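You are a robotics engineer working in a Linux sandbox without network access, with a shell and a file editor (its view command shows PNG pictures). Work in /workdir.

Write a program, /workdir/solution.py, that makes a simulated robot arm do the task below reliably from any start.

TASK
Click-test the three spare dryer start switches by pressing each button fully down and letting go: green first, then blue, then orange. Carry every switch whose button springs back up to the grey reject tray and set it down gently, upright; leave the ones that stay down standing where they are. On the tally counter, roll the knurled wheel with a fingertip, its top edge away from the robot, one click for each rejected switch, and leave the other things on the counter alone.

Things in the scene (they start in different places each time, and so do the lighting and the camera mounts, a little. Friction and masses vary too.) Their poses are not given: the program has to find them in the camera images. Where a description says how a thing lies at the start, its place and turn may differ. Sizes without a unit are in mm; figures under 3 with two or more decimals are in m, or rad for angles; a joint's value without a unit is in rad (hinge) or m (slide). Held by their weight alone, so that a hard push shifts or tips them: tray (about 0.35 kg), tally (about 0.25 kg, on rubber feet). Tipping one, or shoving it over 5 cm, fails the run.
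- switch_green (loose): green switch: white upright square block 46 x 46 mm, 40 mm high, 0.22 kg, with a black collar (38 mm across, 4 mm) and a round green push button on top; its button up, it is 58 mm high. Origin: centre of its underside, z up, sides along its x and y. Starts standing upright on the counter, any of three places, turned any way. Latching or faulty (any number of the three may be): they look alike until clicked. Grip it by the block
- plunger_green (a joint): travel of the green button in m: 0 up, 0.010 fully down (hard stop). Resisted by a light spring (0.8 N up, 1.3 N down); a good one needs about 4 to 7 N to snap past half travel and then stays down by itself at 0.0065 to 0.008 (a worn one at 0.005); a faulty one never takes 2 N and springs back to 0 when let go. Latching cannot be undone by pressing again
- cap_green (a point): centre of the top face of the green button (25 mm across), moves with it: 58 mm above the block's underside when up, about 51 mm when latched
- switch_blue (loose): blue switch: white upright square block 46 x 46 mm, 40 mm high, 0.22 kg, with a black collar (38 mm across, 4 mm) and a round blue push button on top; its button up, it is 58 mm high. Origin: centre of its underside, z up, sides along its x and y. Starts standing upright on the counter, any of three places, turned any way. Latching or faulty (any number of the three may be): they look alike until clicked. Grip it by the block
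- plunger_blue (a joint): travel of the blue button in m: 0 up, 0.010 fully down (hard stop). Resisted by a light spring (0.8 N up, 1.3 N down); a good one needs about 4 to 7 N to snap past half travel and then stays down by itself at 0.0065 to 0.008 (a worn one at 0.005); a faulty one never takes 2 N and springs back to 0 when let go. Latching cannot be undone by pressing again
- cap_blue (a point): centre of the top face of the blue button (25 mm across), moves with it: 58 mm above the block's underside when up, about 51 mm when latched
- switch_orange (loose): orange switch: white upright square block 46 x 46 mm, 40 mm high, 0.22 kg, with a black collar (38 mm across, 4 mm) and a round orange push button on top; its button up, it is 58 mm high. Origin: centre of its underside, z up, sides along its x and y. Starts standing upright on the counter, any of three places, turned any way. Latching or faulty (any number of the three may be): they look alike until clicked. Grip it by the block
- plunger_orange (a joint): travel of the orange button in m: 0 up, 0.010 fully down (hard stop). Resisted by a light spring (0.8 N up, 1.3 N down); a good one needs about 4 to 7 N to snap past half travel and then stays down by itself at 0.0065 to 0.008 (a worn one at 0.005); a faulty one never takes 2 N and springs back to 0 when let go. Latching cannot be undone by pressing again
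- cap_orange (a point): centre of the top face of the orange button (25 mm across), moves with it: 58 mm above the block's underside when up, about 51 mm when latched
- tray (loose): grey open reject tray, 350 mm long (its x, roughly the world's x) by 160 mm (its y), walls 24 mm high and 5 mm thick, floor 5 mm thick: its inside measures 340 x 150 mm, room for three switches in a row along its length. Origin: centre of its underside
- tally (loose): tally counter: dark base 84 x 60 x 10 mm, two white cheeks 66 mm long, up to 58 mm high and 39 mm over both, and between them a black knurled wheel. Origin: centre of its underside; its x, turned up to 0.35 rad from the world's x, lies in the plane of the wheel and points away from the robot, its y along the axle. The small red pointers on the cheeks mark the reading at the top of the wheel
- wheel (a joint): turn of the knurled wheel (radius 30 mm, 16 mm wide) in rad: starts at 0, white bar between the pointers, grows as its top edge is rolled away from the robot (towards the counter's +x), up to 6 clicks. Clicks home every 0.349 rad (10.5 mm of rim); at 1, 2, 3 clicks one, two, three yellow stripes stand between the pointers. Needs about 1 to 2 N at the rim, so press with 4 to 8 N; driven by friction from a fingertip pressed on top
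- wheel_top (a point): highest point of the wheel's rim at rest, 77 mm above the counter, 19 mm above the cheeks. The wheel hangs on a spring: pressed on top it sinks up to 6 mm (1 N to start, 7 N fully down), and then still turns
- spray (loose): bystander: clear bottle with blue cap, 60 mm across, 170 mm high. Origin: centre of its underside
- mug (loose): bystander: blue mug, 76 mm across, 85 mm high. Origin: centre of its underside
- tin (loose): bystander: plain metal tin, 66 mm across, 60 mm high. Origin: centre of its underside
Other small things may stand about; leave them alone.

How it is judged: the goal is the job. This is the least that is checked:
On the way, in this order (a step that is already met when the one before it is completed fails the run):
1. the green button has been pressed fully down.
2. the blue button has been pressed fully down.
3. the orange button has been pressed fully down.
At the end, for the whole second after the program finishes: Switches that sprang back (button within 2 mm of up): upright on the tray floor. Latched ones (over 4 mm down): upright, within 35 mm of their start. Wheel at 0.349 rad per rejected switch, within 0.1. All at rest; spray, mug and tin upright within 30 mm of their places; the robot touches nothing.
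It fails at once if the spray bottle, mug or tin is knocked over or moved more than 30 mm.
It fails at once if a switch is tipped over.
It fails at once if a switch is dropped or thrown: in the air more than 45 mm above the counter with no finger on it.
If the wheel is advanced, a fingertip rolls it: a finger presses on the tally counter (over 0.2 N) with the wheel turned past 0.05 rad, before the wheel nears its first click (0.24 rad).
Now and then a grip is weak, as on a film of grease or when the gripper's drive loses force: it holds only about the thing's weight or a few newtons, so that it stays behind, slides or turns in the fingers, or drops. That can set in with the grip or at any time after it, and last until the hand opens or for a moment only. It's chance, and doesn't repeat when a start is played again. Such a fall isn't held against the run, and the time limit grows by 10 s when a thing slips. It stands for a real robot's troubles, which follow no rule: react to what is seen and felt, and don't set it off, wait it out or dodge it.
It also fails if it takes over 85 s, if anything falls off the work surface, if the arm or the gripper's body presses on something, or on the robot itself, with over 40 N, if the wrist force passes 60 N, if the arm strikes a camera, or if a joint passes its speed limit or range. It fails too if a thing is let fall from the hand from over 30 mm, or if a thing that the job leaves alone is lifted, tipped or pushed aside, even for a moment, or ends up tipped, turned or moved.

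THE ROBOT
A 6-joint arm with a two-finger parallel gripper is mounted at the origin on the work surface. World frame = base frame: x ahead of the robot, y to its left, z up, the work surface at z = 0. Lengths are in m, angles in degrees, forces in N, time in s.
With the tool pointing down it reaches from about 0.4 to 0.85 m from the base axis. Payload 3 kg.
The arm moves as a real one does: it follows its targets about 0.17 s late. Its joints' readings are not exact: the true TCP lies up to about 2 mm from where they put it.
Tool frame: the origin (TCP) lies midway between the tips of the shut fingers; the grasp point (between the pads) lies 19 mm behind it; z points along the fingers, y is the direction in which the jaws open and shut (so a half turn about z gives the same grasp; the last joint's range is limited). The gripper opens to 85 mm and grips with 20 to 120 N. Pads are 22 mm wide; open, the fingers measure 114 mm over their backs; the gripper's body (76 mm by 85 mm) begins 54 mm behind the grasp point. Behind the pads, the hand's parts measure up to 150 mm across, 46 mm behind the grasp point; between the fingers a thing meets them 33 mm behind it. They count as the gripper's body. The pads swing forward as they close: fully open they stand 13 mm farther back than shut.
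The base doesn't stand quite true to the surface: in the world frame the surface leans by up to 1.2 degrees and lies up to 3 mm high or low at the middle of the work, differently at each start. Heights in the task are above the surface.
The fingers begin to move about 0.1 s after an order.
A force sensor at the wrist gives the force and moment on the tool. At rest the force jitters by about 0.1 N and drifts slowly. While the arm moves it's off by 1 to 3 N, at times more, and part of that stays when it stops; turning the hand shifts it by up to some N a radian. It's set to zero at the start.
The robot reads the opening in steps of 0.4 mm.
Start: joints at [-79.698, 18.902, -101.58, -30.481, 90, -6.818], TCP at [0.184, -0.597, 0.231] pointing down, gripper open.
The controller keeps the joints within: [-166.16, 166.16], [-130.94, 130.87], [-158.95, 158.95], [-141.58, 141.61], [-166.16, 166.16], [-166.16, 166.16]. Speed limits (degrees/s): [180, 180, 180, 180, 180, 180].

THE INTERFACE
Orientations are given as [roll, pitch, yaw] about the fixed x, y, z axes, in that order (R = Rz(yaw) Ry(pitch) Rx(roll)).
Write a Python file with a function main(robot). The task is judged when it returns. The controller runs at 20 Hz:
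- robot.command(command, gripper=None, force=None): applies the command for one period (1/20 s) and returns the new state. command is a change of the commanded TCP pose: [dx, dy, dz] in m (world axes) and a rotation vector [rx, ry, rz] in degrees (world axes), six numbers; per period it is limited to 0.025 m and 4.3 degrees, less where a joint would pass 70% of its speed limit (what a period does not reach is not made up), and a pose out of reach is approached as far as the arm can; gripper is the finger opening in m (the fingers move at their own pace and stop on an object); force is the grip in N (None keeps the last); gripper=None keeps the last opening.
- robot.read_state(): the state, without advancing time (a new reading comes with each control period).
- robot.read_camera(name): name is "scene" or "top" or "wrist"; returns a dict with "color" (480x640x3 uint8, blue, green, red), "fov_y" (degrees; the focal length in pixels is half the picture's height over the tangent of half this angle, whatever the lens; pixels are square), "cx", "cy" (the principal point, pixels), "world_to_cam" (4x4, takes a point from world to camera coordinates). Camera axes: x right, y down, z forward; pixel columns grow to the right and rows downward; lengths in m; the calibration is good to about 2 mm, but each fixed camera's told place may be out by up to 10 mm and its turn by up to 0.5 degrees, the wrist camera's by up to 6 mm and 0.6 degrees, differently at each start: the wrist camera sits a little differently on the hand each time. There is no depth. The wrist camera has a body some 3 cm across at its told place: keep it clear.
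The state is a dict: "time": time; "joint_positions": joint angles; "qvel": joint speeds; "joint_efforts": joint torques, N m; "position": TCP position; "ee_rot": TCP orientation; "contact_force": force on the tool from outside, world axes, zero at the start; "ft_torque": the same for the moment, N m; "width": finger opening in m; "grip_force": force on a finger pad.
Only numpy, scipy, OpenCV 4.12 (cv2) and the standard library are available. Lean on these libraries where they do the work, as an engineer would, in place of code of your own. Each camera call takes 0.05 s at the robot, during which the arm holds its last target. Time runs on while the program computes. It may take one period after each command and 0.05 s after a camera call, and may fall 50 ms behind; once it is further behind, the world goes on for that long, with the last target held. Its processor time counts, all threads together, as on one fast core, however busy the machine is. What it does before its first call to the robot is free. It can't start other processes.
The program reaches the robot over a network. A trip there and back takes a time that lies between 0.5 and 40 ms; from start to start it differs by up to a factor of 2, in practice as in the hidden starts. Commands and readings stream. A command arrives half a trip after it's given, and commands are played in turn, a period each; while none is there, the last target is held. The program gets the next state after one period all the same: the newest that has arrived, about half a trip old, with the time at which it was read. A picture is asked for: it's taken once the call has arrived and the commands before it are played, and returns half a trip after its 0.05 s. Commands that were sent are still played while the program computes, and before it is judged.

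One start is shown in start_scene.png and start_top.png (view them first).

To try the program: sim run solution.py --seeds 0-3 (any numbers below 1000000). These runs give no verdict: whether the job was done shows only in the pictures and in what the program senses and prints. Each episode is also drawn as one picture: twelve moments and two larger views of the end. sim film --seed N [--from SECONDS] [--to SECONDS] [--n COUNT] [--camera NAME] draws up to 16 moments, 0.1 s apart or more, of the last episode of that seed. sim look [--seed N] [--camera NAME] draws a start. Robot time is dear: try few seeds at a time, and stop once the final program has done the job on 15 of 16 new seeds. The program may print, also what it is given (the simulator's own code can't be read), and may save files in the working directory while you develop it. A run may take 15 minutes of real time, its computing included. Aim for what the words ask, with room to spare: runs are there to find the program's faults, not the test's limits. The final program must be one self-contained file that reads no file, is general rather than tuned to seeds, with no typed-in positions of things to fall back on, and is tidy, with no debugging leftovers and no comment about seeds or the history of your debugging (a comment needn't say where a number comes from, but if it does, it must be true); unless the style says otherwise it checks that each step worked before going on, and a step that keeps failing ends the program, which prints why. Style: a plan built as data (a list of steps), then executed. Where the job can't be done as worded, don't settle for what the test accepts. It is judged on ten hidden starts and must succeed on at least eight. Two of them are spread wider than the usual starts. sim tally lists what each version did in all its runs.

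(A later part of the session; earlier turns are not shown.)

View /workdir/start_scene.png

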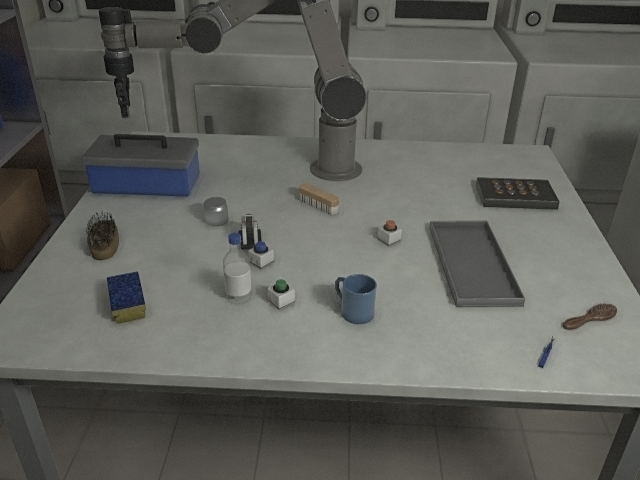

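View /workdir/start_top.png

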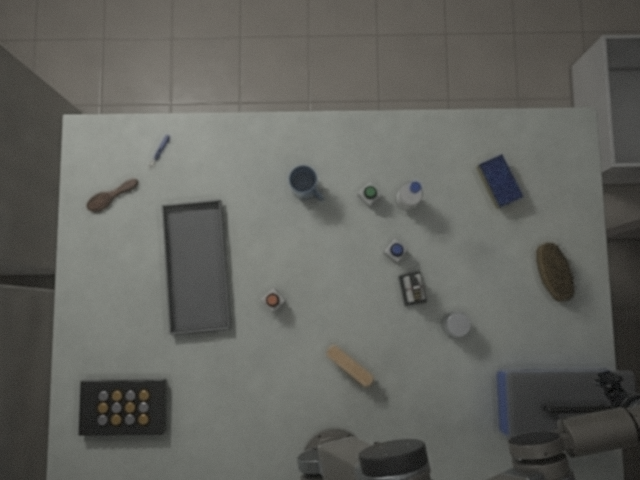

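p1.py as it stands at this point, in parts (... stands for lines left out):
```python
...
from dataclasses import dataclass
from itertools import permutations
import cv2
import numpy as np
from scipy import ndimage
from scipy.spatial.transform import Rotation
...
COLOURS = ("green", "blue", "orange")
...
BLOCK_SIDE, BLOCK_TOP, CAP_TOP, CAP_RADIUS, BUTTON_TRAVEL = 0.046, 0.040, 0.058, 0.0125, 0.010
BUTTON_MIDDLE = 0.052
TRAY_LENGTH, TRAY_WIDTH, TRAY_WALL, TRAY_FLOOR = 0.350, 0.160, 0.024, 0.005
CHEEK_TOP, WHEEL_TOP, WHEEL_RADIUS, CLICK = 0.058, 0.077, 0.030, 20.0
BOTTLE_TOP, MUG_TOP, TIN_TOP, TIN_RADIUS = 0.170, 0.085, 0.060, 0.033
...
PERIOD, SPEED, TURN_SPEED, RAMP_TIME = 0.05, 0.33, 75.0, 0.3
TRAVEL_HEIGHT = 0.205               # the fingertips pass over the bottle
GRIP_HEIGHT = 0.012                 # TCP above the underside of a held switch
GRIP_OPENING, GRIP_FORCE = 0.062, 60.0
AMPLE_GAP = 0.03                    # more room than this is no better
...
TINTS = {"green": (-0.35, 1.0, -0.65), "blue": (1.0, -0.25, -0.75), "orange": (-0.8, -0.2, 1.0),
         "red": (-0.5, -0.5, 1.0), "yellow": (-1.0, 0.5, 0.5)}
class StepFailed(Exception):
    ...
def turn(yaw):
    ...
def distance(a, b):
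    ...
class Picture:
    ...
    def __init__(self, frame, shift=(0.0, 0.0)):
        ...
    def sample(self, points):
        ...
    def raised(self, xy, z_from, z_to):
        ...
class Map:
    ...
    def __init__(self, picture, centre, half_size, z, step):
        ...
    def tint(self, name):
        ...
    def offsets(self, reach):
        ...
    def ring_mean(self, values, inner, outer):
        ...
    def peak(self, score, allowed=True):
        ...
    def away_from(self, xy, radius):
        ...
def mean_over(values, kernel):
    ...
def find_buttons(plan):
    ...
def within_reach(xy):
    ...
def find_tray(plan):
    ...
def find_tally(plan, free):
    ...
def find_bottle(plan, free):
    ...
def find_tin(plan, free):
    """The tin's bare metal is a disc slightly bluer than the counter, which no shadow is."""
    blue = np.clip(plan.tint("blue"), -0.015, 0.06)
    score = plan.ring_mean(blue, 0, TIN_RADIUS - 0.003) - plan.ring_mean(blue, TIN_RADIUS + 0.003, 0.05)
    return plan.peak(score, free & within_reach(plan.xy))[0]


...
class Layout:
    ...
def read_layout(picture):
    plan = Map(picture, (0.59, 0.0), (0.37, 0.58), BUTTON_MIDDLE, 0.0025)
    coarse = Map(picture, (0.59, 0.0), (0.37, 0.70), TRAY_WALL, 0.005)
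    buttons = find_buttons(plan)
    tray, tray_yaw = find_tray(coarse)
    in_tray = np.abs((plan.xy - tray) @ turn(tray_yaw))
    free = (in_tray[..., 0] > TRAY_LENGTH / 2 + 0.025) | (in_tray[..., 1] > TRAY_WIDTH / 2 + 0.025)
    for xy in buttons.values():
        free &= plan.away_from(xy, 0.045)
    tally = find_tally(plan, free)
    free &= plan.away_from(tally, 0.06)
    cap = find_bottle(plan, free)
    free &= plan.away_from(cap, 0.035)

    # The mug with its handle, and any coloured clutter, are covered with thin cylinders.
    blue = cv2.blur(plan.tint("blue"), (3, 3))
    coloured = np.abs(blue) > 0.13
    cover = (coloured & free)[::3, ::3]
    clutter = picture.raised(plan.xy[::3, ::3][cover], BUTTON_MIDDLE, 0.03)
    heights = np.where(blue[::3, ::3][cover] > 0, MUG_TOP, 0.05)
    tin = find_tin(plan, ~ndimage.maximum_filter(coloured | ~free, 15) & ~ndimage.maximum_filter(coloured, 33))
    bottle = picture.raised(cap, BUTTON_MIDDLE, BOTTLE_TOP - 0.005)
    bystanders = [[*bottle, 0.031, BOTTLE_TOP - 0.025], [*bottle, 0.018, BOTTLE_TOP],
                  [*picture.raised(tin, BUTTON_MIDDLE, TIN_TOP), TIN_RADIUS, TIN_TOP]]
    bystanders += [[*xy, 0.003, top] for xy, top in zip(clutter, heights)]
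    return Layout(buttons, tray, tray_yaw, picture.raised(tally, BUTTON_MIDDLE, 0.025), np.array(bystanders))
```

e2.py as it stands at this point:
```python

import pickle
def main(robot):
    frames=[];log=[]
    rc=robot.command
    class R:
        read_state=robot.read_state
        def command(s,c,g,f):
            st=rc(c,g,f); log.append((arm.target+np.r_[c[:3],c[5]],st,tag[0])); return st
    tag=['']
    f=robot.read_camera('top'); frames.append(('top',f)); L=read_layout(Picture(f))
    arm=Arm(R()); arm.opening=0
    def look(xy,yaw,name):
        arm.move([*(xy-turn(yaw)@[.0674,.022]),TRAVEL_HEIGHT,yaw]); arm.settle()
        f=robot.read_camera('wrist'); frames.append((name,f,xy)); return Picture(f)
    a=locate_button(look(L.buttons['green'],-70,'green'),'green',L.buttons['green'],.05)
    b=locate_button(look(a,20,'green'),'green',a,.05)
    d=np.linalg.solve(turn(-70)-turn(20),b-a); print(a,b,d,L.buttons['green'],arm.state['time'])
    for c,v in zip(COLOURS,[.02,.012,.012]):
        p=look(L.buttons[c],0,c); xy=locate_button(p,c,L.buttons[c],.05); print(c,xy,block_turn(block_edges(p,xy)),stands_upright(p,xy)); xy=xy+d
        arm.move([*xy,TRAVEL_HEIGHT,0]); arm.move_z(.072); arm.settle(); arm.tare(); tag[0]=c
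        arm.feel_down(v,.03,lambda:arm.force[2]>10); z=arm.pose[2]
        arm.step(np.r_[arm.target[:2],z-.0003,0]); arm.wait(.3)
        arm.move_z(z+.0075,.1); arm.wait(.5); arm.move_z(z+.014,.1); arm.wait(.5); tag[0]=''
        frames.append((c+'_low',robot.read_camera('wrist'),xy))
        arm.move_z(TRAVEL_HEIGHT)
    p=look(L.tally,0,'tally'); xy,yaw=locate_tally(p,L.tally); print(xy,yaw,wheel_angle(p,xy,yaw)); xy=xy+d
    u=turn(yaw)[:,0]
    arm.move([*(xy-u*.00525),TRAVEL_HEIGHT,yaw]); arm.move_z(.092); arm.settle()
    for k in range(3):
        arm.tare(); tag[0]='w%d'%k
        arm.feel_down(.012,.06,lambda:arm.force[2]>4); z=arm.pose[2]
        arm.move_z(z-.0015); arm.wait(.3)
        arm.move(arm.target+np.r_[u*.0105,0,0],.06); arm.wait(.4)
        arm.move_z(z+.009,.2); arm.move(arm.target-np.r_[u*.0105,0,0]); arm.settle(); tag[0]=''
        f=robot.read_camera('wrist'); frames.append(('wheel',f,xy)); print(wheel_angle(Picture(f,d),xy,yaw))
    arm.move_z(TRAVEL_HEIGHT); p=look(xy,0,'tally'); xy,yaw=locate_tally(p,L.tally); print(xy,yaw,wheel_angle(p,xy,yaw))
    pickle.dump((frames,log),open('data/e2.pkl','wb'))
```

```bash
cd /workdir; python3 - <<'E'
s=open('p1.py').read()
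s=s.replace('''plan.ring_mean(blue, TIN_RADIUS + 0.003, 0.05)
    return plan.peak(score, free & within_reach(plan.xy))[0]''','''plan.ring_mean(blue, TIN_RADIUS + 0.003, 0.05)
    return plan.peak(score, free)[0]''')
s=s.replace("& ~ndimage.maximum_filter(coloured, 33))","& ~ndimage.maximum_filter(coloured, 41, mode=\"nearest\"))")
open('p1.py','w').write(s)
E
sed -i 's/read_state=robot.read_state/read_state=staticmethod(robot.read_state)/' e2.py; cat p1.py p2.py e2.py > explore.py; sim run explore.py --seeds 0
cat > t3.py <<'E'
import pickle,numpy as np,cv2
F,L=pickle.load(open('data/e2.pkl','rb'))
for t,s,tag in L:
    if tag and tag not in('w2',): print(tag,'%.2f cmd %.1f %.1f act %.1f %.1f'%(s['time'],t[0]*1e3,t[2]*1e3,s['position'][0]*1e3,s['position'][2]*1e3),'%.2f %.2f %.2f'%tuple(s['contact_force']))
I=[f[1]['color'] for f in F[1:]]
I+= [I[0]*0]*(16-len(I))
cv2.imwrite('m.png',np.vstack([np.hstack([i[40:400,150:550] for i in I[k:k+4]]) for k in range(0,16,4)]))
E
python3 t3.py
```

View /workdir/m.png

```text
seed 0: ran (46.81 s, 0.14 s of it while the program computed)
  peaks (forces smoothed over 0.04 s; joint_speed as a share of its limit): {'wrist_N': 29.01, 'joint_speed': 0.47}
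  printed:
    [ 0.49919591 -0.19565726] [ 0.49655014 -0.19924968] [ 0.00309288 -0.00062202] [ 0.5075 -0.1975] 4.5083
    green [ 0.49629174 -0.19801399] 89.0 True
    blue [ 0.54278709 -0.0431073 ] 81.0 True
    orange [0.44580712 0.1298123 ] 72.0 True
    [ 0.58373416 -0.34741905] -2.62419166538429 0.0
    19.0
    28.0
    40.0
    [ 0.58377321 -0.34796146] -2.7989519857899703 39.0
seed 0 drawn, picture: /workdir/pics/film_3_0.png
1 run
green 7.53 cmd 499.4 71.0 act 499.7 72.8 -0.52 -0.19 -0.01
green 7.58 cmd 499.4 70.0 act 499.7 72.6 -0.32 -0.24 0.01
green 7.63 cmd 499.4 69.0 act 499.6 72.2 -0.63 -0.24 0.03
green 7.68 cmd 499.4 68.0 act 499.6 71.5 -0.96 -0.23 0.15
green 7.73 cmd 499.4 67.0 act 499.6 70.7 -0.70 0.15 0.10
green 7.78 cmd 499.4 66.0 act 499.5 69.8 -0.36 0.12 -0.14
green 7.83 cmd 499.4 65.0 act 499.5 68.9 -0.59 -0.02 0.12
green 7.88 cmd 499.4 64.0 act 499.5 67.9 -0.54 -0.03 0.49
green 7.93 cmd 499.4 63.0 act 499.5 66.9 -0.63 0.39 0.29
green 7.98 cmd 499.4 62.0 act 499.5 65.9 -1.05 -0.46 0.01
green 8.03 cmd 499.4 61.0 act 499.5 64.9 -0.73 -0.46 -0.10
green 8.08 cmd 499.4 60.0 act 499.5 63.9 -0.55 0.04 0.18
green 8.13 cmd 499.4 59.0 act 499.5 62.9 -0.79 -0.34 -0.02
green 8.18 cmd 499.4 58.0 act 499.5 61.9 -0.73 0.01 0.10
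green 8.23 cmd 499.4 57.0 act 499.5 60.9 -0.76 -0.18 0.44
green 8.28 cmd 499.4 56.0 act 499.5 59.9 -0.53 -0.24 -0.05
green 8.33 cmd 499.4 55.0 act 499.5 58.9 -0.65 -0.93 0.41
green 8.38 cmd 499.4 54.0 act 499.5 57.9 -1.14 -0.28 1.20
green 8.43 cmd 499.4 53.0 act 499.5 56.9 -1.54 -0.17 0.98
green 8.48 cmd 499.4 52.0 act 499.5 55.9 -1.15 0.09 1.25
green 8.53 cmd 499.4 51.0 act 499.5 54.9 -1.03 0.67 0.77
green 8.58 cmd 499.4 50.0 act 499.5 53.9 -0.96 0.62 0.71
green 8.63 cmd 499.4 49.0 act 499.5 52.9 -0.86 0.03 0.62
green 8.68 cmd 499.4 48.0 act 499.5 51.9 -0.96 0.49 0.85
green 8.73 cmd 499.4 47.0 act 499.5 50.9 -0.60 0.79 1.49
green 8.78 cmd 499.4 46.0 act 499.5 49.9 -0.27 0.71 1.16
green 8.83 cmd 499.4 45.0 act 499.5 48.9 -1.06 0.73 0.91
green 8.88 cmd 499.4 44.0 act 499.5 47.9 -2.77 1.92 7.01
green 8.93 cmd 499.4 43.0 act 499.9 47.6 -5.82 2.21 19.36
green 8.98 cmd 499.4 47.3 act 500.3 47.3 -7.55 2.94 29.09
green 9.03 cmd 499.4 47.3 act 500.6 47.3 -6.89 2.73 28.60
green 9.08 cmd 499.4 47.3 act 500.5 47.3 -6.86 2.74 28.28
green 9.13 cmd 499.4 47.3 act 500.5 47.3 -6.78 2.79 28.28
green 9.18 cmd 499.4 47.3 act 500.5 47.3 -6.82 2.76 28.29
green 9.23 cmd 499.4 47.3 act 500.5 47.3 -6.78 2.76 28.23
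green 9.28 cmd 499.4 47.3 act 500.5 47.3 -6.75 2.79 28.28
green 9.33 cmd 499.4 47.6 act 500.5 47.3 -6.75 2.81 28.25
green 9.38 cmd 499.4 48.2 act 500.5 47.3 -6.69 2.85 28.21
green 9.43 cmd 499.4 49.2 act 500.5 47.3 -6.70 2.70 28.27
green 9.48 cmd 499.4 50.4 act 500.6 47.5 -5.16 2.01 21.38
green 9.53 cmd 499.4 52.0 act 500.4 47.8 3.08 -1.65 12.69
green 9.58 cmd 499.4 53.2 act 500.1 48.1 0.90 -1.29 4.56
green 9.63 cmd 499.4 54.2 act 499.7 48.4 0.60 -1.02 0.96
green 9.68 cmd 499.4 54.8 act 499.4 49.4 0.32 -1.03 1.03
green 9.73 cmd 499.4 55.1 act 499.3 50.7 0.07 -0.93 0.72
green 9.78 cmd 499.4 55.1 act 499.3 52.0 -0.15 -0.87 0.86
green 9.83 cmd 499.4 55.1 act 499.3 53.1 -0.53 -0.70 1.06
green 9.88 cmd 499.4 55.1 act 499.3 53.9 -1.05 -0.86 0.81
green 9.93 cmd 499.4 55.1 act 499.4 54.4 -1.44 -0.49 0.76
green 9.98 cmd 499.4 55.1 act 499.4 54.8 -1.68 -0.48 0.74
green 10.03 cmd 499.4 55.1 act 499.4 55.0 -1.40 -0.35 0.58
green 10.08 cmd 499.4 55.1 act 499.4 55.2 -1.38 -0.40 0.78
green 10.13 cmd 499.4 55.1 act 499.4 55.3 -1.35 -0.50 0.63
green 10.18 cmd 499.4 55.1 act 499.4 55.4 -1.42 -0.44 0.73
green 10.23 cmd 499.4 55.1 act 499.4 55.5 -1.54 -0.48 0.81
green 10.28 cmd 499.4 55.3 act 499.4 55.5 -1.32 -0.55 0.77
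green 10.33 cmd 499.4 55.9 act 499.4 55.5 -1.19 -0.65 0.63
green 10.38 cmd 499.4 56.6 act 499.4 55.7 -1.18 -0.74 0.64
green 10.43 cmd 499.4 57.7 act 499.4 56.0 -0.72 -0.81 0.64
green 10.48 cmd 499.4 59.0 act 499.3 56.5 -0.30 -0.97 0.61
green 10.53 cmd 499.4 60.0 act 499.3 57.2 -0.12 -0.89 0.66
green 10.58 cmd 499.4 60.8 act 499.3 58.1 -0.28 -0.79 0.73
green 10.63 cmd 499.4 61.3 act 499.2 59.0 -0.37 -0.72 0.02
green 10.68 cmd 499.4 61.6 act 499.1 59.8 -0.35 -0.38 0.50
green 10.73 cmd 499.4 61.6 act 499.1 60.5 -0.49 -0.51 0.09
green 10.78 cmd 499.4 61.6 act 499.1 61.1 -1.04 -0.53 0.11
green 10.83 cmd 499.4 61.6 act 499.1 61.4 -0.80 -0.39 -0.01
green 10.88 cmd 499.4 61.6 act 499.0 61.6 -0.76 -0.23 0.22
green 10.93 cmd 499.4 61.6 act 499.0 61.7 -0.65 -0.34 -0.07
green 10.98 cmd 499.4 61.6 act 499.0 61.7 -0.62 -0.20 -0.02
green 11.03 cmd 499.4 61.6 act 499.0 61.8 -0.71 -0.28 0.02
green 11.08 cmd 499.4 61.6 act 499.0 61.8 -0.67 -0.30 -0.12
green 11.13 cmd 499.4 61.6 act 499.0 61.8 -0.65 -0.35 -0.10
green 11.18 cmd 499.4 61.6 act 499.0 61.8 -0.68 -0.20 -0.11
blue 14.87 cmd 545.9 71.4 act 546.2 72.9 -0.79 -0.27 -0.18
blue 14.92 cmd 545.9 70.8 act 546.1 72.7 -0.63 -0.47 -0.08
blue 14.97 cmd 545.9 70.2 act 546.1 72.4 -0.78 -0.26 0.23
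blue 15.02 cmd 545.9 69.6 act 546.0 72.0 -0.94 -0.51 -0.22
blue 15.07 cmd 545.9 69.0 act 546.0 71.5 -0.80 -0.13 0.28
blue 15.12 cmd 545.9 68.4 act 546.0 71.0 -0.73 -0.19 0.21
blue 15.17 cmd 545.9 67.8 act 545.9 70.4 -1.02 -0.01 0.13
blue 15.22 cmd 545.9 67.2 act 545.9 69.8 -0.65 -0.27 0.03
blue 15.27 cmd 545.9 66.6 act 545.9 69.2 -0.65 -0.29 0.03
blue 15.32 cmd 545.9 66.0 act 545.9 68.6 -0.85 -0.41 -0.04
blue 15.37 cmd 545.9 65.4 act 545.9 68.0 -0.62 -0.44 -0.04
blue 15.42 cmd 545.9 64.8 act 545.9 67.4 -0.90 -0.51 0.31
blue 15.47 cmd 545.9 64.2 act 545.9 66.8 -0.72 -0.31 -0.01
blue 15.52 cmd 545.9 63.6 act 545.9 66.2 -1.07 -0.38 0.08
blue 15.57 cmd 545.9 63.0 act 545.9 65.6 -0.58 -0.48 0.04
blue 15.62 cmd 545.9 62.4 act 545.9 65.0 -0.14 -0.39 0.28
blue 15.67 cmd 545.9 61.8 act 545.9 64.4 -0.20 -0.27 -0.16
blue 15.72 cmd 545.9 61.2 act 545.9 63.8 -0.38 -0.16 0.34
blue 15.77 cmd 545.9 60.6 act 545.9 63.2 -0.41 -0.26 0.12
blue 15.82 cmd 545.9 60.0 act 545.9 62.6 -0.57 -0.20 0.09
blue 15.87 cmd 545.9 59.4 act 545.9 62.0 -0.56 0.04 -0.09
blue 15.92 cmd 545.9 58.8 act 545.9 61.3 -0.50 -0.08 -0.17
blue 15.97 cmd 545.9 58.2 act 545.9 60.8 -0.66 0.06 -0.13
blue 16.02 cmd 545.9 57.6 act 545.9 60.1 -0.85 -0.28 0.08
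blue 16.07 cmd 545.9 57.0 act 545.9 59.6 -0.80 -0.25 0.85
blue 16.12 cmd 545.9 56.4 act 545.9 59.0 -0.92 0.08 0.96
blue 16.17 cmd 545.9 55.8 act 545.9 58.4 -1.18 -0.04 0.86
blue 16.22 cmd 545.9 55.2 act 545.9 57.8 -1.02 0.03 0.83
blue 16.27 cmd 545.9 54.6 act 545.9 57.2 -0.99 -0.02 0.99
blue 16.32 cmd 545.9 54.0 act 545.9 56.6 -1.04 0.39 0.98
blue 16.37 cmd 545.9 53.4 act 545.9 56.0 -1.17 -0.01 1.08
blue 16.42 cmd 545.9 52.8 act 545.9 55.4 -1.33 0.09 1.15
blue 16.47 cmd 545.9 52.2 act 545.9 54.8 -1.26 0.59 1.15
blue 16.52 cmd 545.9 51.6 act 545.9 54.2 -1.07 1.07 1.25
blue 16.57 cmd 545.9 51.0 act 545.9 53.6 -0.95 0.70 1.12
blue 16.62 cmd 545.9 50.4 act 545.9 53.0 -1.07 0.57 0.98
blue 16.67 cmd 545.9 49.8 act 545.9 52.4 -1.08 1.00 1.38
blue 16.72 cmd 545.9 49.2 act 545.9 51.8 -1.10 1.14 1.15
blue 16.77 cmd 545.9 48.6 act 545.9 51.2 -1.22 0.78 1.21
blue 16.82 cmd 545.9 48.0 act 545.9 50.6 -0.77 0.79 1.31
blue 16.87 cmd 545.9 47.4 act 545.9 50.0 -0.81 0.67 1.30
blue 16.92 cmd 545.9 46.8 act 546.1 49.6 -3.39 0.65 9.47
blue 16.97 cmd 545.9 46.2 act 546.4 49.4 -5.02 0.27 15.00
blue 17.02 cmd 545.9 49.1 act 546.6 49.2 -6.27 0.61 20.91
blue 17.07 cmd 545.9 49.1 act 546.8 49.2 -5.75 0.55 20.40
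blue 17.12 cmd 545.9 49.1 act 546.8 49.2 -5.64 0.64 20.43
blue 17.17 cmd 545.9 49.1 act 546.8 49.2 -5.71 0.59 20.42
blue 17.22 cmd 545.9 49.1 act 546.8 49.2 -5.67 0.62 20.33
blue 17.27 cmd 545.9 49.1 act 546.8 49.2 -5.69 0.68 20.30
blue 17.32 cmd 545.9 49.1 act 546.8 49.2 -5.61 0.57 20.34
blue 17.37 cmd 545.9 49.4 act 546.8 49.3 -5.74 0.64 20.34
blue 17.42 cmd 545.9 50.0 act 546.8 49.2 -5.73 0.59 20.26
blue 17.47 cmd 545.9 51.0 act 546.8 49.2 -5.67 0.54 20.39
blue 17.52 cmd 545.9 52.2 act 546.8 49.2 -5.74 0.65 20.40
blue 17.57 cmd 545.9 53.8 act 546.8 49.5 -3.69 0.97 12.82
blue 17.62 cmd 545.9 55.0 act 546.5 49.8 1.02 -0.36 3.84
blue 17.67 cmd 545.9 56.0 act 546.1 50.2 -0.13 -0.30 0.71
blue 17.72 cmd 545.9 56.6 act 545.8 51.1 -0.54 -0.08 0.73
blue 17.77 cmd 545.9 56.9 act 545.7 52.4 -0.18 -0.45 0.57
blue 17.82 cmd 545.9 56.9 act 545.7 53.8 0.03 -0.86 0.94
blue 17.87 cmd 545.9 56.9 act 545.7 54.9 -0.34 -0.37 0.80
blue 17.92 cmd 545.9 56.9 act 545.7 55.6 -0.70 -0.39 0.75
blue 17.97 cmd 545.9 56.9 act 545.7 56.2 -1.14 -0.53 1.04
blue 18.02 cmd 545.9 56.9 act 545.7 56.5 -1.47 -0.67 0.65
blue 18.07 cmd 545.9 56.9 act 545.7 56.8 -1.25 -0.47 0.93
blue 18.12 cmd 545.9 56.9 act 545.7 57.0 -1.17 -0.59 0.79
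blue 18.17 cmd 545.9 56.9 act 545.7 57.1 -1.18 -0.64 0.72
blue 18.22 cmd 545.9 56.9 act 545.7 57.2 -1.28 -0.85 0.75
blue 18.27 cmd 545.9 56.9 act 545.7 57.2 -1.26 -0.70 0.66
blue 18.32 cmd 545.9 57.2 act 545.7 57.3 -1.13 -0.82 0.77
blue 18.37 cmd 545.9 57.7 act 545.7 57.3 -1.09 -0.88 0.84
blue 18.42 cmd 545.9 58.5 act 545.7 57.5 -0.95 -0.84 0.72
blue 18.47 cmd 545.9 59.5 act 545.7 57.8 -0.47 -0.98 0.38
blue 18.52 cmd 545.9 60.8 act 545.7 58.3 -0.39 -0.89 0.51
blue 18.57 cmd 545.9 61.8 act 545.6 59.0 -0.32 -0.43 0.81
blue 18.62 cmd 545.9 62.6 act 545.6 59.9 -0.25 -0.13 0.54
blue 18.67 cmd 545.9 63.1 act 545.5 60.7 -0.74 -0.35 -0.39
blue 18.72 cmd 545.9 63.4 act 545.4 61.5 -0.64 -0.14 0.02
blue 18.77 cmd 545.9 63.4 act 545.4 62.3 -0.85 -0.36 0.11
blue 18.82 cmd 545.9 63.4 act 545.3 62.8 -0.76 0.33 0.03
blue 18.87 cmd 545.9 63.4 act 545.3 63.1 -0.73 -0.01 -0.17
blue 18.92 cmd 545.9 63.4 act 545.3 63.3 -0.54 -0.21 -0.12
blue 18.97 cmd 545.9 63.4 act 545.3 63.4 -0.70 -0.20 -0.16
blue 19.02 cmd 545.9 63.4 act 545.3 63.5 -0.59 -0.44 -0.16
blue 19.07 cmd 545.9 63.4 act 545.3 63.5 -0.66 -0.34 -0.15
blue 19.12 cmd 545.9 63.4 act 545.3 63.5 -0.55 -0.31 -0.04
blue 19.17 cmd 545.9 63.4 act 545.3 63.5 -0.49 -0.27 -0.11
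blue 19.22 cmd 545.9 63.4 act 545.2 63.5 -0.58 -0.23 -0.11
orange 23.13 cmd 448.9 71.4 act 449.1 72.8 -0.56 -0.25 0.27
orange 23.18 cmd 448.9 70.8 act 449.1 72.7 -0.89 -0.20 0.08
orange 23.23 cmd 448.9 70.2 act 449.1 72.4 -0.79 -0.13 0.30
orange 23.28 cmd 448.9 69.6 act 449.0 72.0 -0.87 -0.37 0.19
orange 23.33 cmd 448.9 69.0 act 449.0 71.5 -0.68 -0.03 0.21
orange 23.38 cmd 448.9 68.4 act 449.0 70.9 -0.68 -0.25 0.16
orange 23.43 cmd 448.9 67.8 act 449.0 70.3 -0.68 -0.11 0.38
orange 23.48 cmd 448.9 67.2 act 448.9 69.8 -0.59 -0.10 0.12
orange 23.53 cmd 448.9 66.6 act 448.9 69.2 -0.59 0.17 -0.17
orange 23.58 cmd 448.9 66.0 act 448.9 68.6 -0.25 -0.09 0.10
orange 23.63 cmd 448.9 65.4 act 448.9 68.0 -0.46 -0.19 -0.10
orange 23.68 cmd 448.9 64.8 act 448.9 67.4 -1.42 -0.29 0.22
orange 23.73 cmd 448.9 64.2 act 448.9 66.8 -0.78 -0.37 0.24
orange 23.78 cmd 448.9 63.6 act 448.9 66.2 -0.33 -0.04 0.40
orange 23.83 cmd 448.9 63.0 act 448.9 65.6 -0.30 -0.25 0.11
orange 23.88 cmd 448.9 62.4 act 448.9 65.0 -0.60 -0.26 -0.02
orange 23.93 cmd 448.9 61.8 act 448.9 64.3 -0.39 -0.35 -0.13
orange 23.98 cmd 448.9 61.2 act 448.9 63.7 -0.61 -0.32 0.16
orange 24.03 cmd 448.9 60.6 act 448.9 63.2 -0.98 -0.20 -0.21
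orange 24.08 cmd 448.9 60.0 act 448.9 62.6 -0.66 -0.13 -0.20
orange 24.13 cmd 448.9 59.4 act 448.9 62.0 -0.57 -0.12 0.06
orange 24.18 cmd 448.9 58.8 act 448.9 61.4 -1.14 -0.14 0.87
orange 24.23 cmd 448.9 58.2 act 448.9 60.8 -0.69 0.05 0.88
orange 24.28 cmd 448.9 57.6 act 448.9 60.2 -0.75 0.17 1.04
orange 24.33 cmd 448.9 57.0 act 448.9 59.6 -1.22 -0.10 1.27
orange 24.38 cmd 448.9 56.4 act 449.0 59.0 -1.94 0.12 2.82
orange 24.43 cmd 448.9 55.8 act 449.1 58.6 -1.79 -0.44 3.94
orange 24.48 cmd 448.9 55.2 act 449.1 58.0 -3.12 0.05 6.02
orange 24.53 cmd 448.9 54.6 act 449.2 57.5 -3.43 -0.48 8.86
orange 24.58 cmd 448.9 54.0 act 449.1 56.8 -0.71 -0.14 0.49
orange 24.63 cmd 448.9 53.4 act 449.0 56.0 -0.71 0.02 -0.04
orange 24.68 cmd 448.9 52.8 act 449.1 55.4 -1.01 0.14 0.23
orange 24.73 cmd 448.9 52.2 act 449.1 54.8 -1.22 -0.27 0.17
orange 24.78 cmd 448.9 51.6 act 449.2 54.3 -1.47 -0.02 1.13
orange 24.83 cmd 448.9 51.0 act 449.2 53.7 -1.60 0.11 0.99
orange 24.88 cmd 448.9 50.4 act 449.0 53.0 0.07 0.16 1.28
orange 24.93 cmd 448.9 49.8 act 448.8 52.4 -0.04 0.17 1.16
orange 24.98 cmd 448.9 49.2 act 448.8 51.7 -0.07 -0.20 1.56
orange 25.03 cmd 448.9 48.6 act 449.0 51.4 -3.91 -0.73 12.42
orange 25.08 cmd 448.9 51.1 act 449.3 51.2 -5.69 -0.94 18.45
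orange 25.13 cmd 448.9 51.1 act 449.5 51.2 -5.47 -1.01 18.69
orange 25.18 cmd 448.9 51.1 act 449.5 51.2 -5.39 -1.06 18.64
orange 25.23 cmd 448.9 51.1 act 449.5 51.2 -5.30 -1.10 18.60
orange 25.28 cmd 448.9 51.1 act 449.5 51.2 -5.37 -1.09 18.67
orange 25.33 cmd 448.9 51.1 act 449.5 51.2 -5.35 -0.95 18.55
orange 25.38 cmd 448.9 51.1 act 449.5 51.2 -5.35 -1.00 18.51
orange 25.43 cmd 448.9 51.4 act 449.5 51.2 -5.35 -0.98 18.67
orange 25.48 cmd 448.9 52.0 act 449.5 51.2 -5.39 -0.96 18.63
orange 25.53 cmd 448.9 53.0 act 449.5 51.2 -5.43 -0.96 18.69
orange 25.58 cmd 448.9 54.2 act 449.5 51.2 -5.23 -1.08 16.71
orange 25.63 cmd 448.9 55.8 act 449.5 51.6 1.73 -0.11 6.20
orange 25.68 cmd 448.9 57.0 act 449.0 51.9 -0.60 -0.05 0.79
orange 25.73 cmd 448.9 58.0 act 448.7 52.6 -0.67 0.07 1.23
orange 25.78 cmd 448.9 58.6 act 448.5 53.8 0.03 0.15 0.91
orange 25.83 cmd 448.9 58.9 act 448.3 55.1 -0.64 -0.41 0.25
orange 25.88 cmd 448.9 58.9 act 448.3 56.3 -0.70 -0.18 0.16
orange 25.93 cmd 448.9 58.9 act 448.3 57.2 -0.63 -0.35 0.18
orange 25.98 cmd 448.9 58.9 act 448.4 57.9 -0.84 -0.13 0.34
orange 26.03 cmd 448.9 58.9 act 448.4 58.3 -0.66 -0.41 0.29
orange 26.08 cmd 448.9 58.9 act 448.4 58.6 -0.78 -0.27 0.36
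orange 26.13 cmd 448.9 58.9 act 448.4 58.8 -0.61 -0.29 -0.06
orange 26.18 cmd 448.9 58.9 act 448.4 58.9 -0.67 -0.25 0.02
orange 26.23 cmd 448.9 58.9 act 448.4 59.0 -0.65 -0.34 0.04
orange 26.28 cmd 448.9 58.9 act 448.4 59.1 -0.75 -0.17 0.02
orange 26.33 cmd 448.9 58.9 act 448.4 59.1 -0.60 -0.31 0.03
orange 26.38 cmd 448.9 59.2 act 448.4 59.1 -0.81 -0.40 -0.08
orange 26.43 cmd 448.9 59.7 act 448.3 59.2 -0.67 -0.39 -0.07
orange 26.48 cmd 448.9 60.5 act 448.3 59.3 -0.60 -0.28 0.05
orange 26.53 cmd 448.9 61.5 act 448.3 59.6 -0.58 -0.18 -0.25
orange 26.58 cmd 448.9 62.8 act 448.2 60.1 -0.71 -0.41 -0.02
orange 26.63 cmd 448.9 63.8 act 448.2 60.7 -0.91 0.06 -0.14
orange 26.68 cmd 448.9 64.6 act 448.1 61.6 -0.94 0.04 -0.01
orange 26.73 cmd 448.9 65.1 act 448.0 62.5 -0.87 -0.58 -0.10
orange 26.78 cmd 448.9 65.4 act 447.9 63.3 -0.89 -0.61 -0.09
orange 26.83 cmd 448.9 65.4 act 447.8 64.0 -1.22 -0.29 -0.09
orange 26.88 cmd 448.9 65.4 act 447.8 64.6 -0.93 -0.20 -0.05
orange 26.93 cmd 448.9 65.4 act 447.7 64.9 -0.65 -0.19 -0.07
orange 26.98 cmd 448.9 65.4 act 447.7 65.0 -0.91 -0.45 -0.09
orange 27.03 cmd 448.9 65.4 act 447.7 65.1 -0.71 -0.37 0.13
orange 27.08 cmd 448.9 65.4 act 447.6 65.2 -0.64 -0.34 -0.09
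orange 27.13 cmd 448.9 65.4 act 447.6 65.2 -0.65 -0.29 -0.09
orange 27.18 cmd 448.9 65.4 act 447.6 65.2 -0.87 -0.32 -0.11
orange 27.23 cmd 448.9 65.4 act 448.1 65.5 -0.51 -0.14 -0.21
orange 27.28 cmd 448.9 65.4 act 448.5 65.7 -0.46 -0.20 -0.26
w0 32.06 cmd 581.6 91.4 act 581.8 92.8 -0.63 -0.04 0.28
w0 32.11 cmd 581.6 90.8 act 581.7 92.7 -0.58 -0.11 0.15
w0 32.16 cmd 581.6 90.2 act 581.7 92.4 -0.61 -0.10 0.45
w0 32.21 cmd 581.6 89.6 act 581.7 92.0 -0.54 -0.28 0.15
w0 32.26 cmd 581.6 89.0 act 581.7 91.5 -0.46 -0.10 -0.12
w0 32.31 cmd 581.6 88.4 act 581.6 90.9 -0.21 -0.45 -0.30
w0 32.36 cmd 581.6 87.8 act 581.6 90.4 -0.66 -0.16 -0.04
w0 32.41 cmd 581.6 87.2 act 581.6 89.8 -0.69 0.08 0.21
w0 32.46 cmd 581.6 86.6 act 581.6 89.2 -0.85 0.03 0.41
w0 32.51 cmd 581.6 86.0 act 581.6 88.6 -0.60 0.07 -0.02
w0 32.56 cmd 581.6 85.4 act 581.6 88.0 -0.71 -0.09 0.13
w0 32.61 cmd 581.6 84.8 act 581.6 87.4 -0.70 -0.51 0.25
w0 32.66 cmd 581.6 84.2 act 581.6 86.8 -0.50 -0.45 0.00
w0 32.71 cmd 581.6 83.6 act 581.6 86.2 -0.49 -0.28 0.27
w0 32.76 cmd 581.6 83.0 act 581.6 85.6 -0.65 -0.18 0.61
w0 32.81 cmd 581.6 82.4 act 581.6 84.9 -0.68 -0.28 0.35
w0 32.86 cmd 581.6 81.8 act 581.6 84.3 -0.81 -0.28 0.04
w0 32.91 cmd 581.6 81.2 act 581.6 83.8 -0.67 -0.27 0.07
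w0 32.96 cmd 581.6 80.6 act 581.6 83.2 -0.58 -0.33 -0.05
w0 33.01 cmd 581.6 80.0 act 581.6 82.6 -0.94 -0.33 0.18
w0 33.06 cmd 581.6 79.4 act 581.6 82.0 -0.77 -0.08 0.25
w0 33.11 cmd 581.6 78.8 act 581.6 81.4 -0.45 0.07 0.27
w0 33.16 cmd 581.6 78.2 act 581.6 80.8 -0.22 0.09 0.11
w0 33.21 cmd 581.6 77.6 act 581.6 80.2 -0.16 0.17 0.12
w0 33.26 cmd 581.6 77.0 act 581.6 79.6 -0.12 -0.04 0.10
w0 33.31 cmd 581.6 76.4 act 581.6 79.0 -0.48 0.12 0.02
w0 33.36 cmd 581.6 75.8 act 581.6 78.3 -0.34 -0.35 0.33
w0 33.41 cmd 581.6 75.2 act 581.6 77.7 -0.54 -0.19 0.15
w0 33.46 cmd 581.6 74.6 act 581.6 77.2 -0.54 0.23 0.07
w0 33.51 cmd 581.6 74.0 act 581.6 76.5 -0.85 0.04 0.24
w0 33.56 cmd 581.6 73.4 act 581.6 75.9 -0.52 -0.42 0.22
w0 33.61 cmd 581.6 72.8 act 581.6 75.4 -0.50 0.20 1.11
w0 33.66 cmd 581.6 72.2 act 581.7 74.9 -0.50 0.29 1.66
w0 33.71 cmd 581.6 71.6 act 581.7 74.3 -0.69 0.67 2.19
w0 33.76 cmd 581.6 71.0 act 581.7 73.8 -0.56 0.59 2.36
w0 33.81 cmd 581.6 70.4 act 581.8 73.2 -0.19 0.51 3.40
w0 33.86 cmd 581.6 69.8 act 581.8 72.7 -0.37 0.60 3.93
w0 33.91 cmd 581.6 69.2 act 581.8 72.1 -0.57 0.64 4.68
w0 33.96 cmd 581.6 70.6 act 581.8 71.5 -0.74 0.79 5.07
w0 34.01 cmd 581.6 70.6 act 581.8 71.1 -0.44 0.65 5.13
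w0 34.06 cmd 581.6 70.6 act 581.8 71.1 -0.40 0.73 5.24
w0 34.11 cmd 581.6 70.6 act 581.8 71.1 -0.64 0.87 5.15
w0 34.16 cmd 581.6 70.6 act 581.8 71.1 -0.58 0.70 5.19
w0 34.21 cmd 581.6 70.6 act 581.8 71.1 -0.56 0.77 5.14
w0 34.26 cmd 581.6 70.6 act 581.8 71.1 -0.61 0.72 5.17
w0 34.31 cmd 581.7 70.6 act 581.8 71.1 -0.60 0.79 5.15
w0 34.36 cmd 582.1 70.6 act 581.8 71.1 -0.49 0.83 5.15
w0 34.41 cmd 582.5 70.6 act 581.8 71.1 -0.51 0.82 5.10
w0 34.46 cmd 583.2 70.6 act 581.8 71.1 -0.53 0.75 5.14
w0 34.51 cmd 584.0 70.6 act 581.8 71.1 -0.56 0.67 5.11
w0 34.56 cmd 584.9 70.6 act 581.8 70.9 -1.33 0.07 5.92
w0 34.61 cmd 585.9 70.6 act 581.8 70.2 -0.95 -3.47 6.20
w0 34.66 cmd 586.8 70.6 act 581.8 69.6 -2.01 -4.55 8.93
w0 34.71 cmd 587.8 70.6 act 582.7 69.8 -1.21 -3.26 6.44
w0 34.76 cmd 588.7 70.6 act 583.8 70.1 -1.09 -2.21 6.88
w0 34.81 cmd 589.7 70.6 act 584.5 69.9 -2.23 -2.79 5.99
w0 34.86 cmd 590.5 70.6 act 585.4 69.8 -1.67 -2.50 6.35
w0 34.91 cmd 591.1 70.6 act 586.4 69.9 -2.73 -2.56 6.31
w0 34.96 cmd 591.6 70.6 act 587.2 69.8 -2.30 -3.99 6.16
w0 35.01 cmd 591.9 70.6 act 588.0 69.9 -0.45 -3.33 5.63
w0 35.06 cmd 592.1 70.6 act 588.7 70.0 -0.35 -3.17 5.83
w0 35.11 cmd 592.1 70.6 act 589.3 70.0 -0.48 -3.39 6.06
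w0 35.16 cmd 592.1 70.6 act 589.6 70.0 -0.66 -3.44 6.05
w0 35.21 cmd 592.1 70.6 act 589.9 70.0 -0.64 -3.13 6.16
w0 35.26 cmd 592.1 70.6 act 590.0 70.0 -0.96 -3.43 6.24
w0 35.31 cmd 592.1 70.6 act 590.1 70.0 -1.06 -3.16 6.36
w0 35.36 cmd 592.1 70.6 act 590.1 69.9 -1.05 -3.22 6.20
w0 35.41 cmd 592.1 70.6 act 590.1 69.9 -0.95 -3.13 6.18
w0 35.46 cmd 592.1 70.6 act 590.2 69.9 -1.11 -3.14 6.19
w0 35.51 cmd 592.1 71.2 act 590.1 69.9 -0.99 -3.18 6.09
w0 35.56 cmd 592.1 72.6 act 590.2 69.9 -0.77 -3.49 6.25
w0 35.61 cmd 592.1 74.5 act 590.1 69.8 -0.66 -3.63 6.73
w0 35.66 cmd 592.1 77.2 act 590.0 69.7 -0.41 -4.48 9.58
w0 35.71 cmd 592.1 79.1 act 589.8 69.5 -0.50 -5.53 13.56
w0 35.76 cmd 592.1 80.4 act 589.6 69.7 0.65 -5.06 10.08
w0 35.81 cmd 592.1 81.1 act 589.1 70.2 0.11 -3.34 5.61
w0 35.86 cmd 589.4 81.1 act 588.8 71.0 -0.24 -2.96 5.10
w0 35.91 cmd 584.2 81.1 act 588.8 72.3 -0.54 -2.76 3.25
w0 35.96 cmd 581.6 81.1 act 589.3 74.8 0.45 -1.67 1.20
w0 36.01 cmd 581.6 81.1 act 588.4 76.9 -0.18 -0.59 0.98
w0 36.06 cmd 581.6 81.1 act 586.5 77.5 -0.57 0.26 0.71
w0 36.11 cmd 581.6 81.1 act 585.0 77.8 -1.08 -0.18 0.17
w0 36.16 cmd 581.6 81.1 act 584.1 78.2 -1.13 0.18 -0.38
w0 36.21 cmd 581.6 81.1 act 583.7 79.0 -0.91 -0.62 -0.17
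w0 36.26 cmd 581.6 81.1 act 583.3 79.8 -0.97 -0.14 -0.31
w0 36.31 cmd 581.6 81.1 act 582.9 80.3 -0.71 -0.49 -0.00
w0 36.36 cmd 581.6 81.1 act 582.5 80.6 -1.22 -0.63 -0.26
w0 36.41 cmd 581.6 81.1 act 582.3 80.8 -0.93 0.19 -0.50
w0 36.46 cmd 581.6 81.1 act 582.0 81.0 -0.78 -0.39 -0.06
w1 36.73 cmd 581.6 80.5 act 581.6 81.5 -0.70 -0.14 -0.05
w1 36.77 cmd 581.6 79.9 act 581.6 81.5 -0.78 0.06 0.06
w1 36.83 cmd 581.6 79.3 act 581.7 81.7 -0.62 -0.08 0.03
w1 36.88 cmd 581.6 78.7 act 581.8 81.8 -0.93 -0.24 -0.00
w1 36.92 cmd 581.6 78.1 act 581.9 82.0 -0.49 0.10 -0.10
w1 36.98 cmd 581.6 77.5 act 582.1 82.3 -0.49 0.06 0.12
w1 37.02 cmd 581.6 76.9 act 582.3 82.5 -0.29 -0.10 -0.04
w1 37.08 cmd 581.6 76.3 act 582.5 82.8 -0.72 -0.36 0.14
w1 37.12 cmd 581.6 75.7 act 582.6 82.6 -0.66 -0.52 0.50
w1 37.17 cmd 581.6 75.1 act 582.6 81.5 -0.78 -0.45 0.32
w1 37.23 cmd 581.6 74.5 act 582.4 80.3 -0.52 -0.75 0.23
w1 37.27 cmd 581.6 73.9 act 582.3 79.1 -0.49 -0.38 0.19
w1 37.33 cmd 581.6 73.3 act 582.3 78.0 -0.38 -0.29 0.22
w1 37.38 cmd 581.6 72.7 act 582.0 76.7 -0.27 -0.10 0.40
w1 37.42 cmd 581.6 72.1 act 581.7 75.5 -0.18 -0.47 0.66
w1 37.48 cmd 581.6 71.5 act 581.7 74.8 -0.69 -0.55 1.37
w1 37.52 cmd 581.6 70.9 act 581.8 74.1 -0.73 -0.49 2.06
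w1 37.58 cmd 581.6 70.3 act 581.8 73.5 -0.59 -0.17 2.85
w1 37.62 cmd 581.6 69.7 act 581.8 72.8 -0.96 -0.11 3.35
w1 37.67 cmd 581.6 69.1 act 581.8 72.2 -0.76 0.06 4.30
w1 37.73 cmd 581.6 70.7 act 581.8 71.6 -0.61 0.17 4.89
w1 37.77 cmd 581.6 70.7 act 581.8 71.2 -0.54 0.10 4.99
w1 37.83 cmd 581.6 70.7 act 581.8 71.1 -0.53 0.23 5.04
w1 37.88 cmd 581.6 70.7 act 581.8 71.1 -0.52 0.18 5.15
w1 37.92 cmd 581.6 70.7 act 581.8 71.1 -0.47 0.07 5.12
w1 37.98 cmd 581.6 70.7 act 581.8 71.1 -0.53 0.13 5.25
w1 38.02 cmd 581.6 70.7 act 581.8 71.1 -0.61 0.20 5.19
w1 38.08 cmd 581.7 70.7 act 581.8 71.1 -0.57 0.26 5.22
w1 38.12 cmd 582.1 70.7 act 581.8 71.2 -0.54 0.06 5.29
w1 38.17 cmd 582.5 70.7 act 581.8 71.1 -0.50 0.09 5.15
w1 38.23 cmd 583.2 70.7 act 581.8 71.1 -0.64 0.16 5.26
w1 38.27 cmd 584.0 70.7 act 581.8 71.1 -0.55 0.15 5.12
w1 38.33 cmd 584.9 70.7 act 581.8 71.1 -0.47 0.21 5.22
w1 38.38 cmd 585.9 70.7 act 581.7 70.6 -0.49 -1.00 6.08
w1 38.42 cmd 586.8 70.7 act 581.7 70.0 -1.23 -0.39 6.18
w1 38.48 cmd 587.8 70.7 act 582.2 70.0 -0.68 2.77 6.51
w1 38.52 cmd 588.7 70.7 act 582.7 69.8 -0.76 3.34 7.65
w1 38.58 cmd 589.7 70.7 act 583.4 69.9 -0.72 3.85 8.24
w1 38.62 cmd 590.5 70.7 act 584.2 70.0 -0.84 3.96 8.66
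w1 38.67 cmd 591.1 70.7 act 584.9 70.2 -0.90 4.72 9.59
w1 38.73 cmd 591.6 70.7 act 585.5 70.3 -0.85 5.02 10.64
w1 38.77 cmd 591.9 70.7 act 586.1 70.3 -1.30 5.21 11.81
w1 38.83 cmd 592.1 70.7 act 586.6 70.4 -2.37 5.60 12.63
w1 38.88 cmd 592.1 70.7 act 587.0 70.5 -2.86 5.63 13.33
w1 38.92 cmd 592.1 70.7 act 587.3 70.6 -1.40 4.95 12.51
w1 38.98 cmd 592.1 70.7 act 587.5 70.6 0.46 5.12 12.20
w1 39.02 cmd 592.1 70.7 act 587.6 70.6 -1.50 5.65 13.05
w1 39.08 cmd 592.1 70.7 act 587.7 70.6 -2.00 5.83 13.38
w1 39.12 cmd 592.1 70.7 act 587.7 70.6 -2.31 5.89 13.48
w1 39.17 cmd 592.1 70.7 act 587.7 70.6 -2.31 5.91 13.57
w1 39.23 cmd 592.1 70.7 act 587.7 70.6 -2.42 5.90 13.59
w1 39.27 cmd 592.1 71.3 act 587.7 70.6 -2.30 5.85 13.53
w1 39.33 cmd 592.1 72.6 act 587.7 70.6 -2.23 5.99 13.71
w1 39.38 cmd 592.1 74.6 act 587.7 70.5 -1.80 6.30 15.05
w1 39.42 cmd 592.1 77.2 act 587.6 70.3 -1.56 6.84 17.57
w1 39.48 cmd 592.1 79.2 act 587.4 70.1 -1.41 8.48 21.73
w1 39.52 cmd 592.1 80.5 act 587.0 70.2 -0.35 6.70 17.06
w1 39.58 cmd 592.1 81.2 act 586.5 70.6 -0.85 3.76 7.89
w1 39.62 cmd 589.4 81.2 act 586.0 71.1 -0.17 3.86 5.78
w1 39.67 cmd 584.2 81.2 act 586.0 72.3 -0.88 2.59 4.41
w1 39.73 cmd 581.6 81.2 act 586.5 74.7 -0.06 0.25 3.27
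w1 39.77 cmd 581.6 81.2 act 585.5 76.5 -0.89 -0.94 0.57
w1 39.83 cmd 581.6 81.2 act 583.6 77.1 -1.39 -0.53 -0.29
w1 39.88 cmd 581.6 81.2 act 582.1 77.4 -0.51 -0.20 -0.19
w1 39.92 cmd 581.6 81.2 act 581.5 78.2 -0.66 -0.11 0.11
w1 39.98 cmd 581.6 81.2 act 581.4 79.2 -0.76 -0.05 -0.16
w1 40.02 cmd 581.6 81.2 act 581.3 79.8 -0.72 0.06 -0.18
w1 40.08 cmd 581.6 81.2 act 581.3 80.3 -1.03 -0.11 -0.11
w1 40.12 cmd 581.6 81.2 act 581.3 80.6 -0.81 -0.12 -0.19
```

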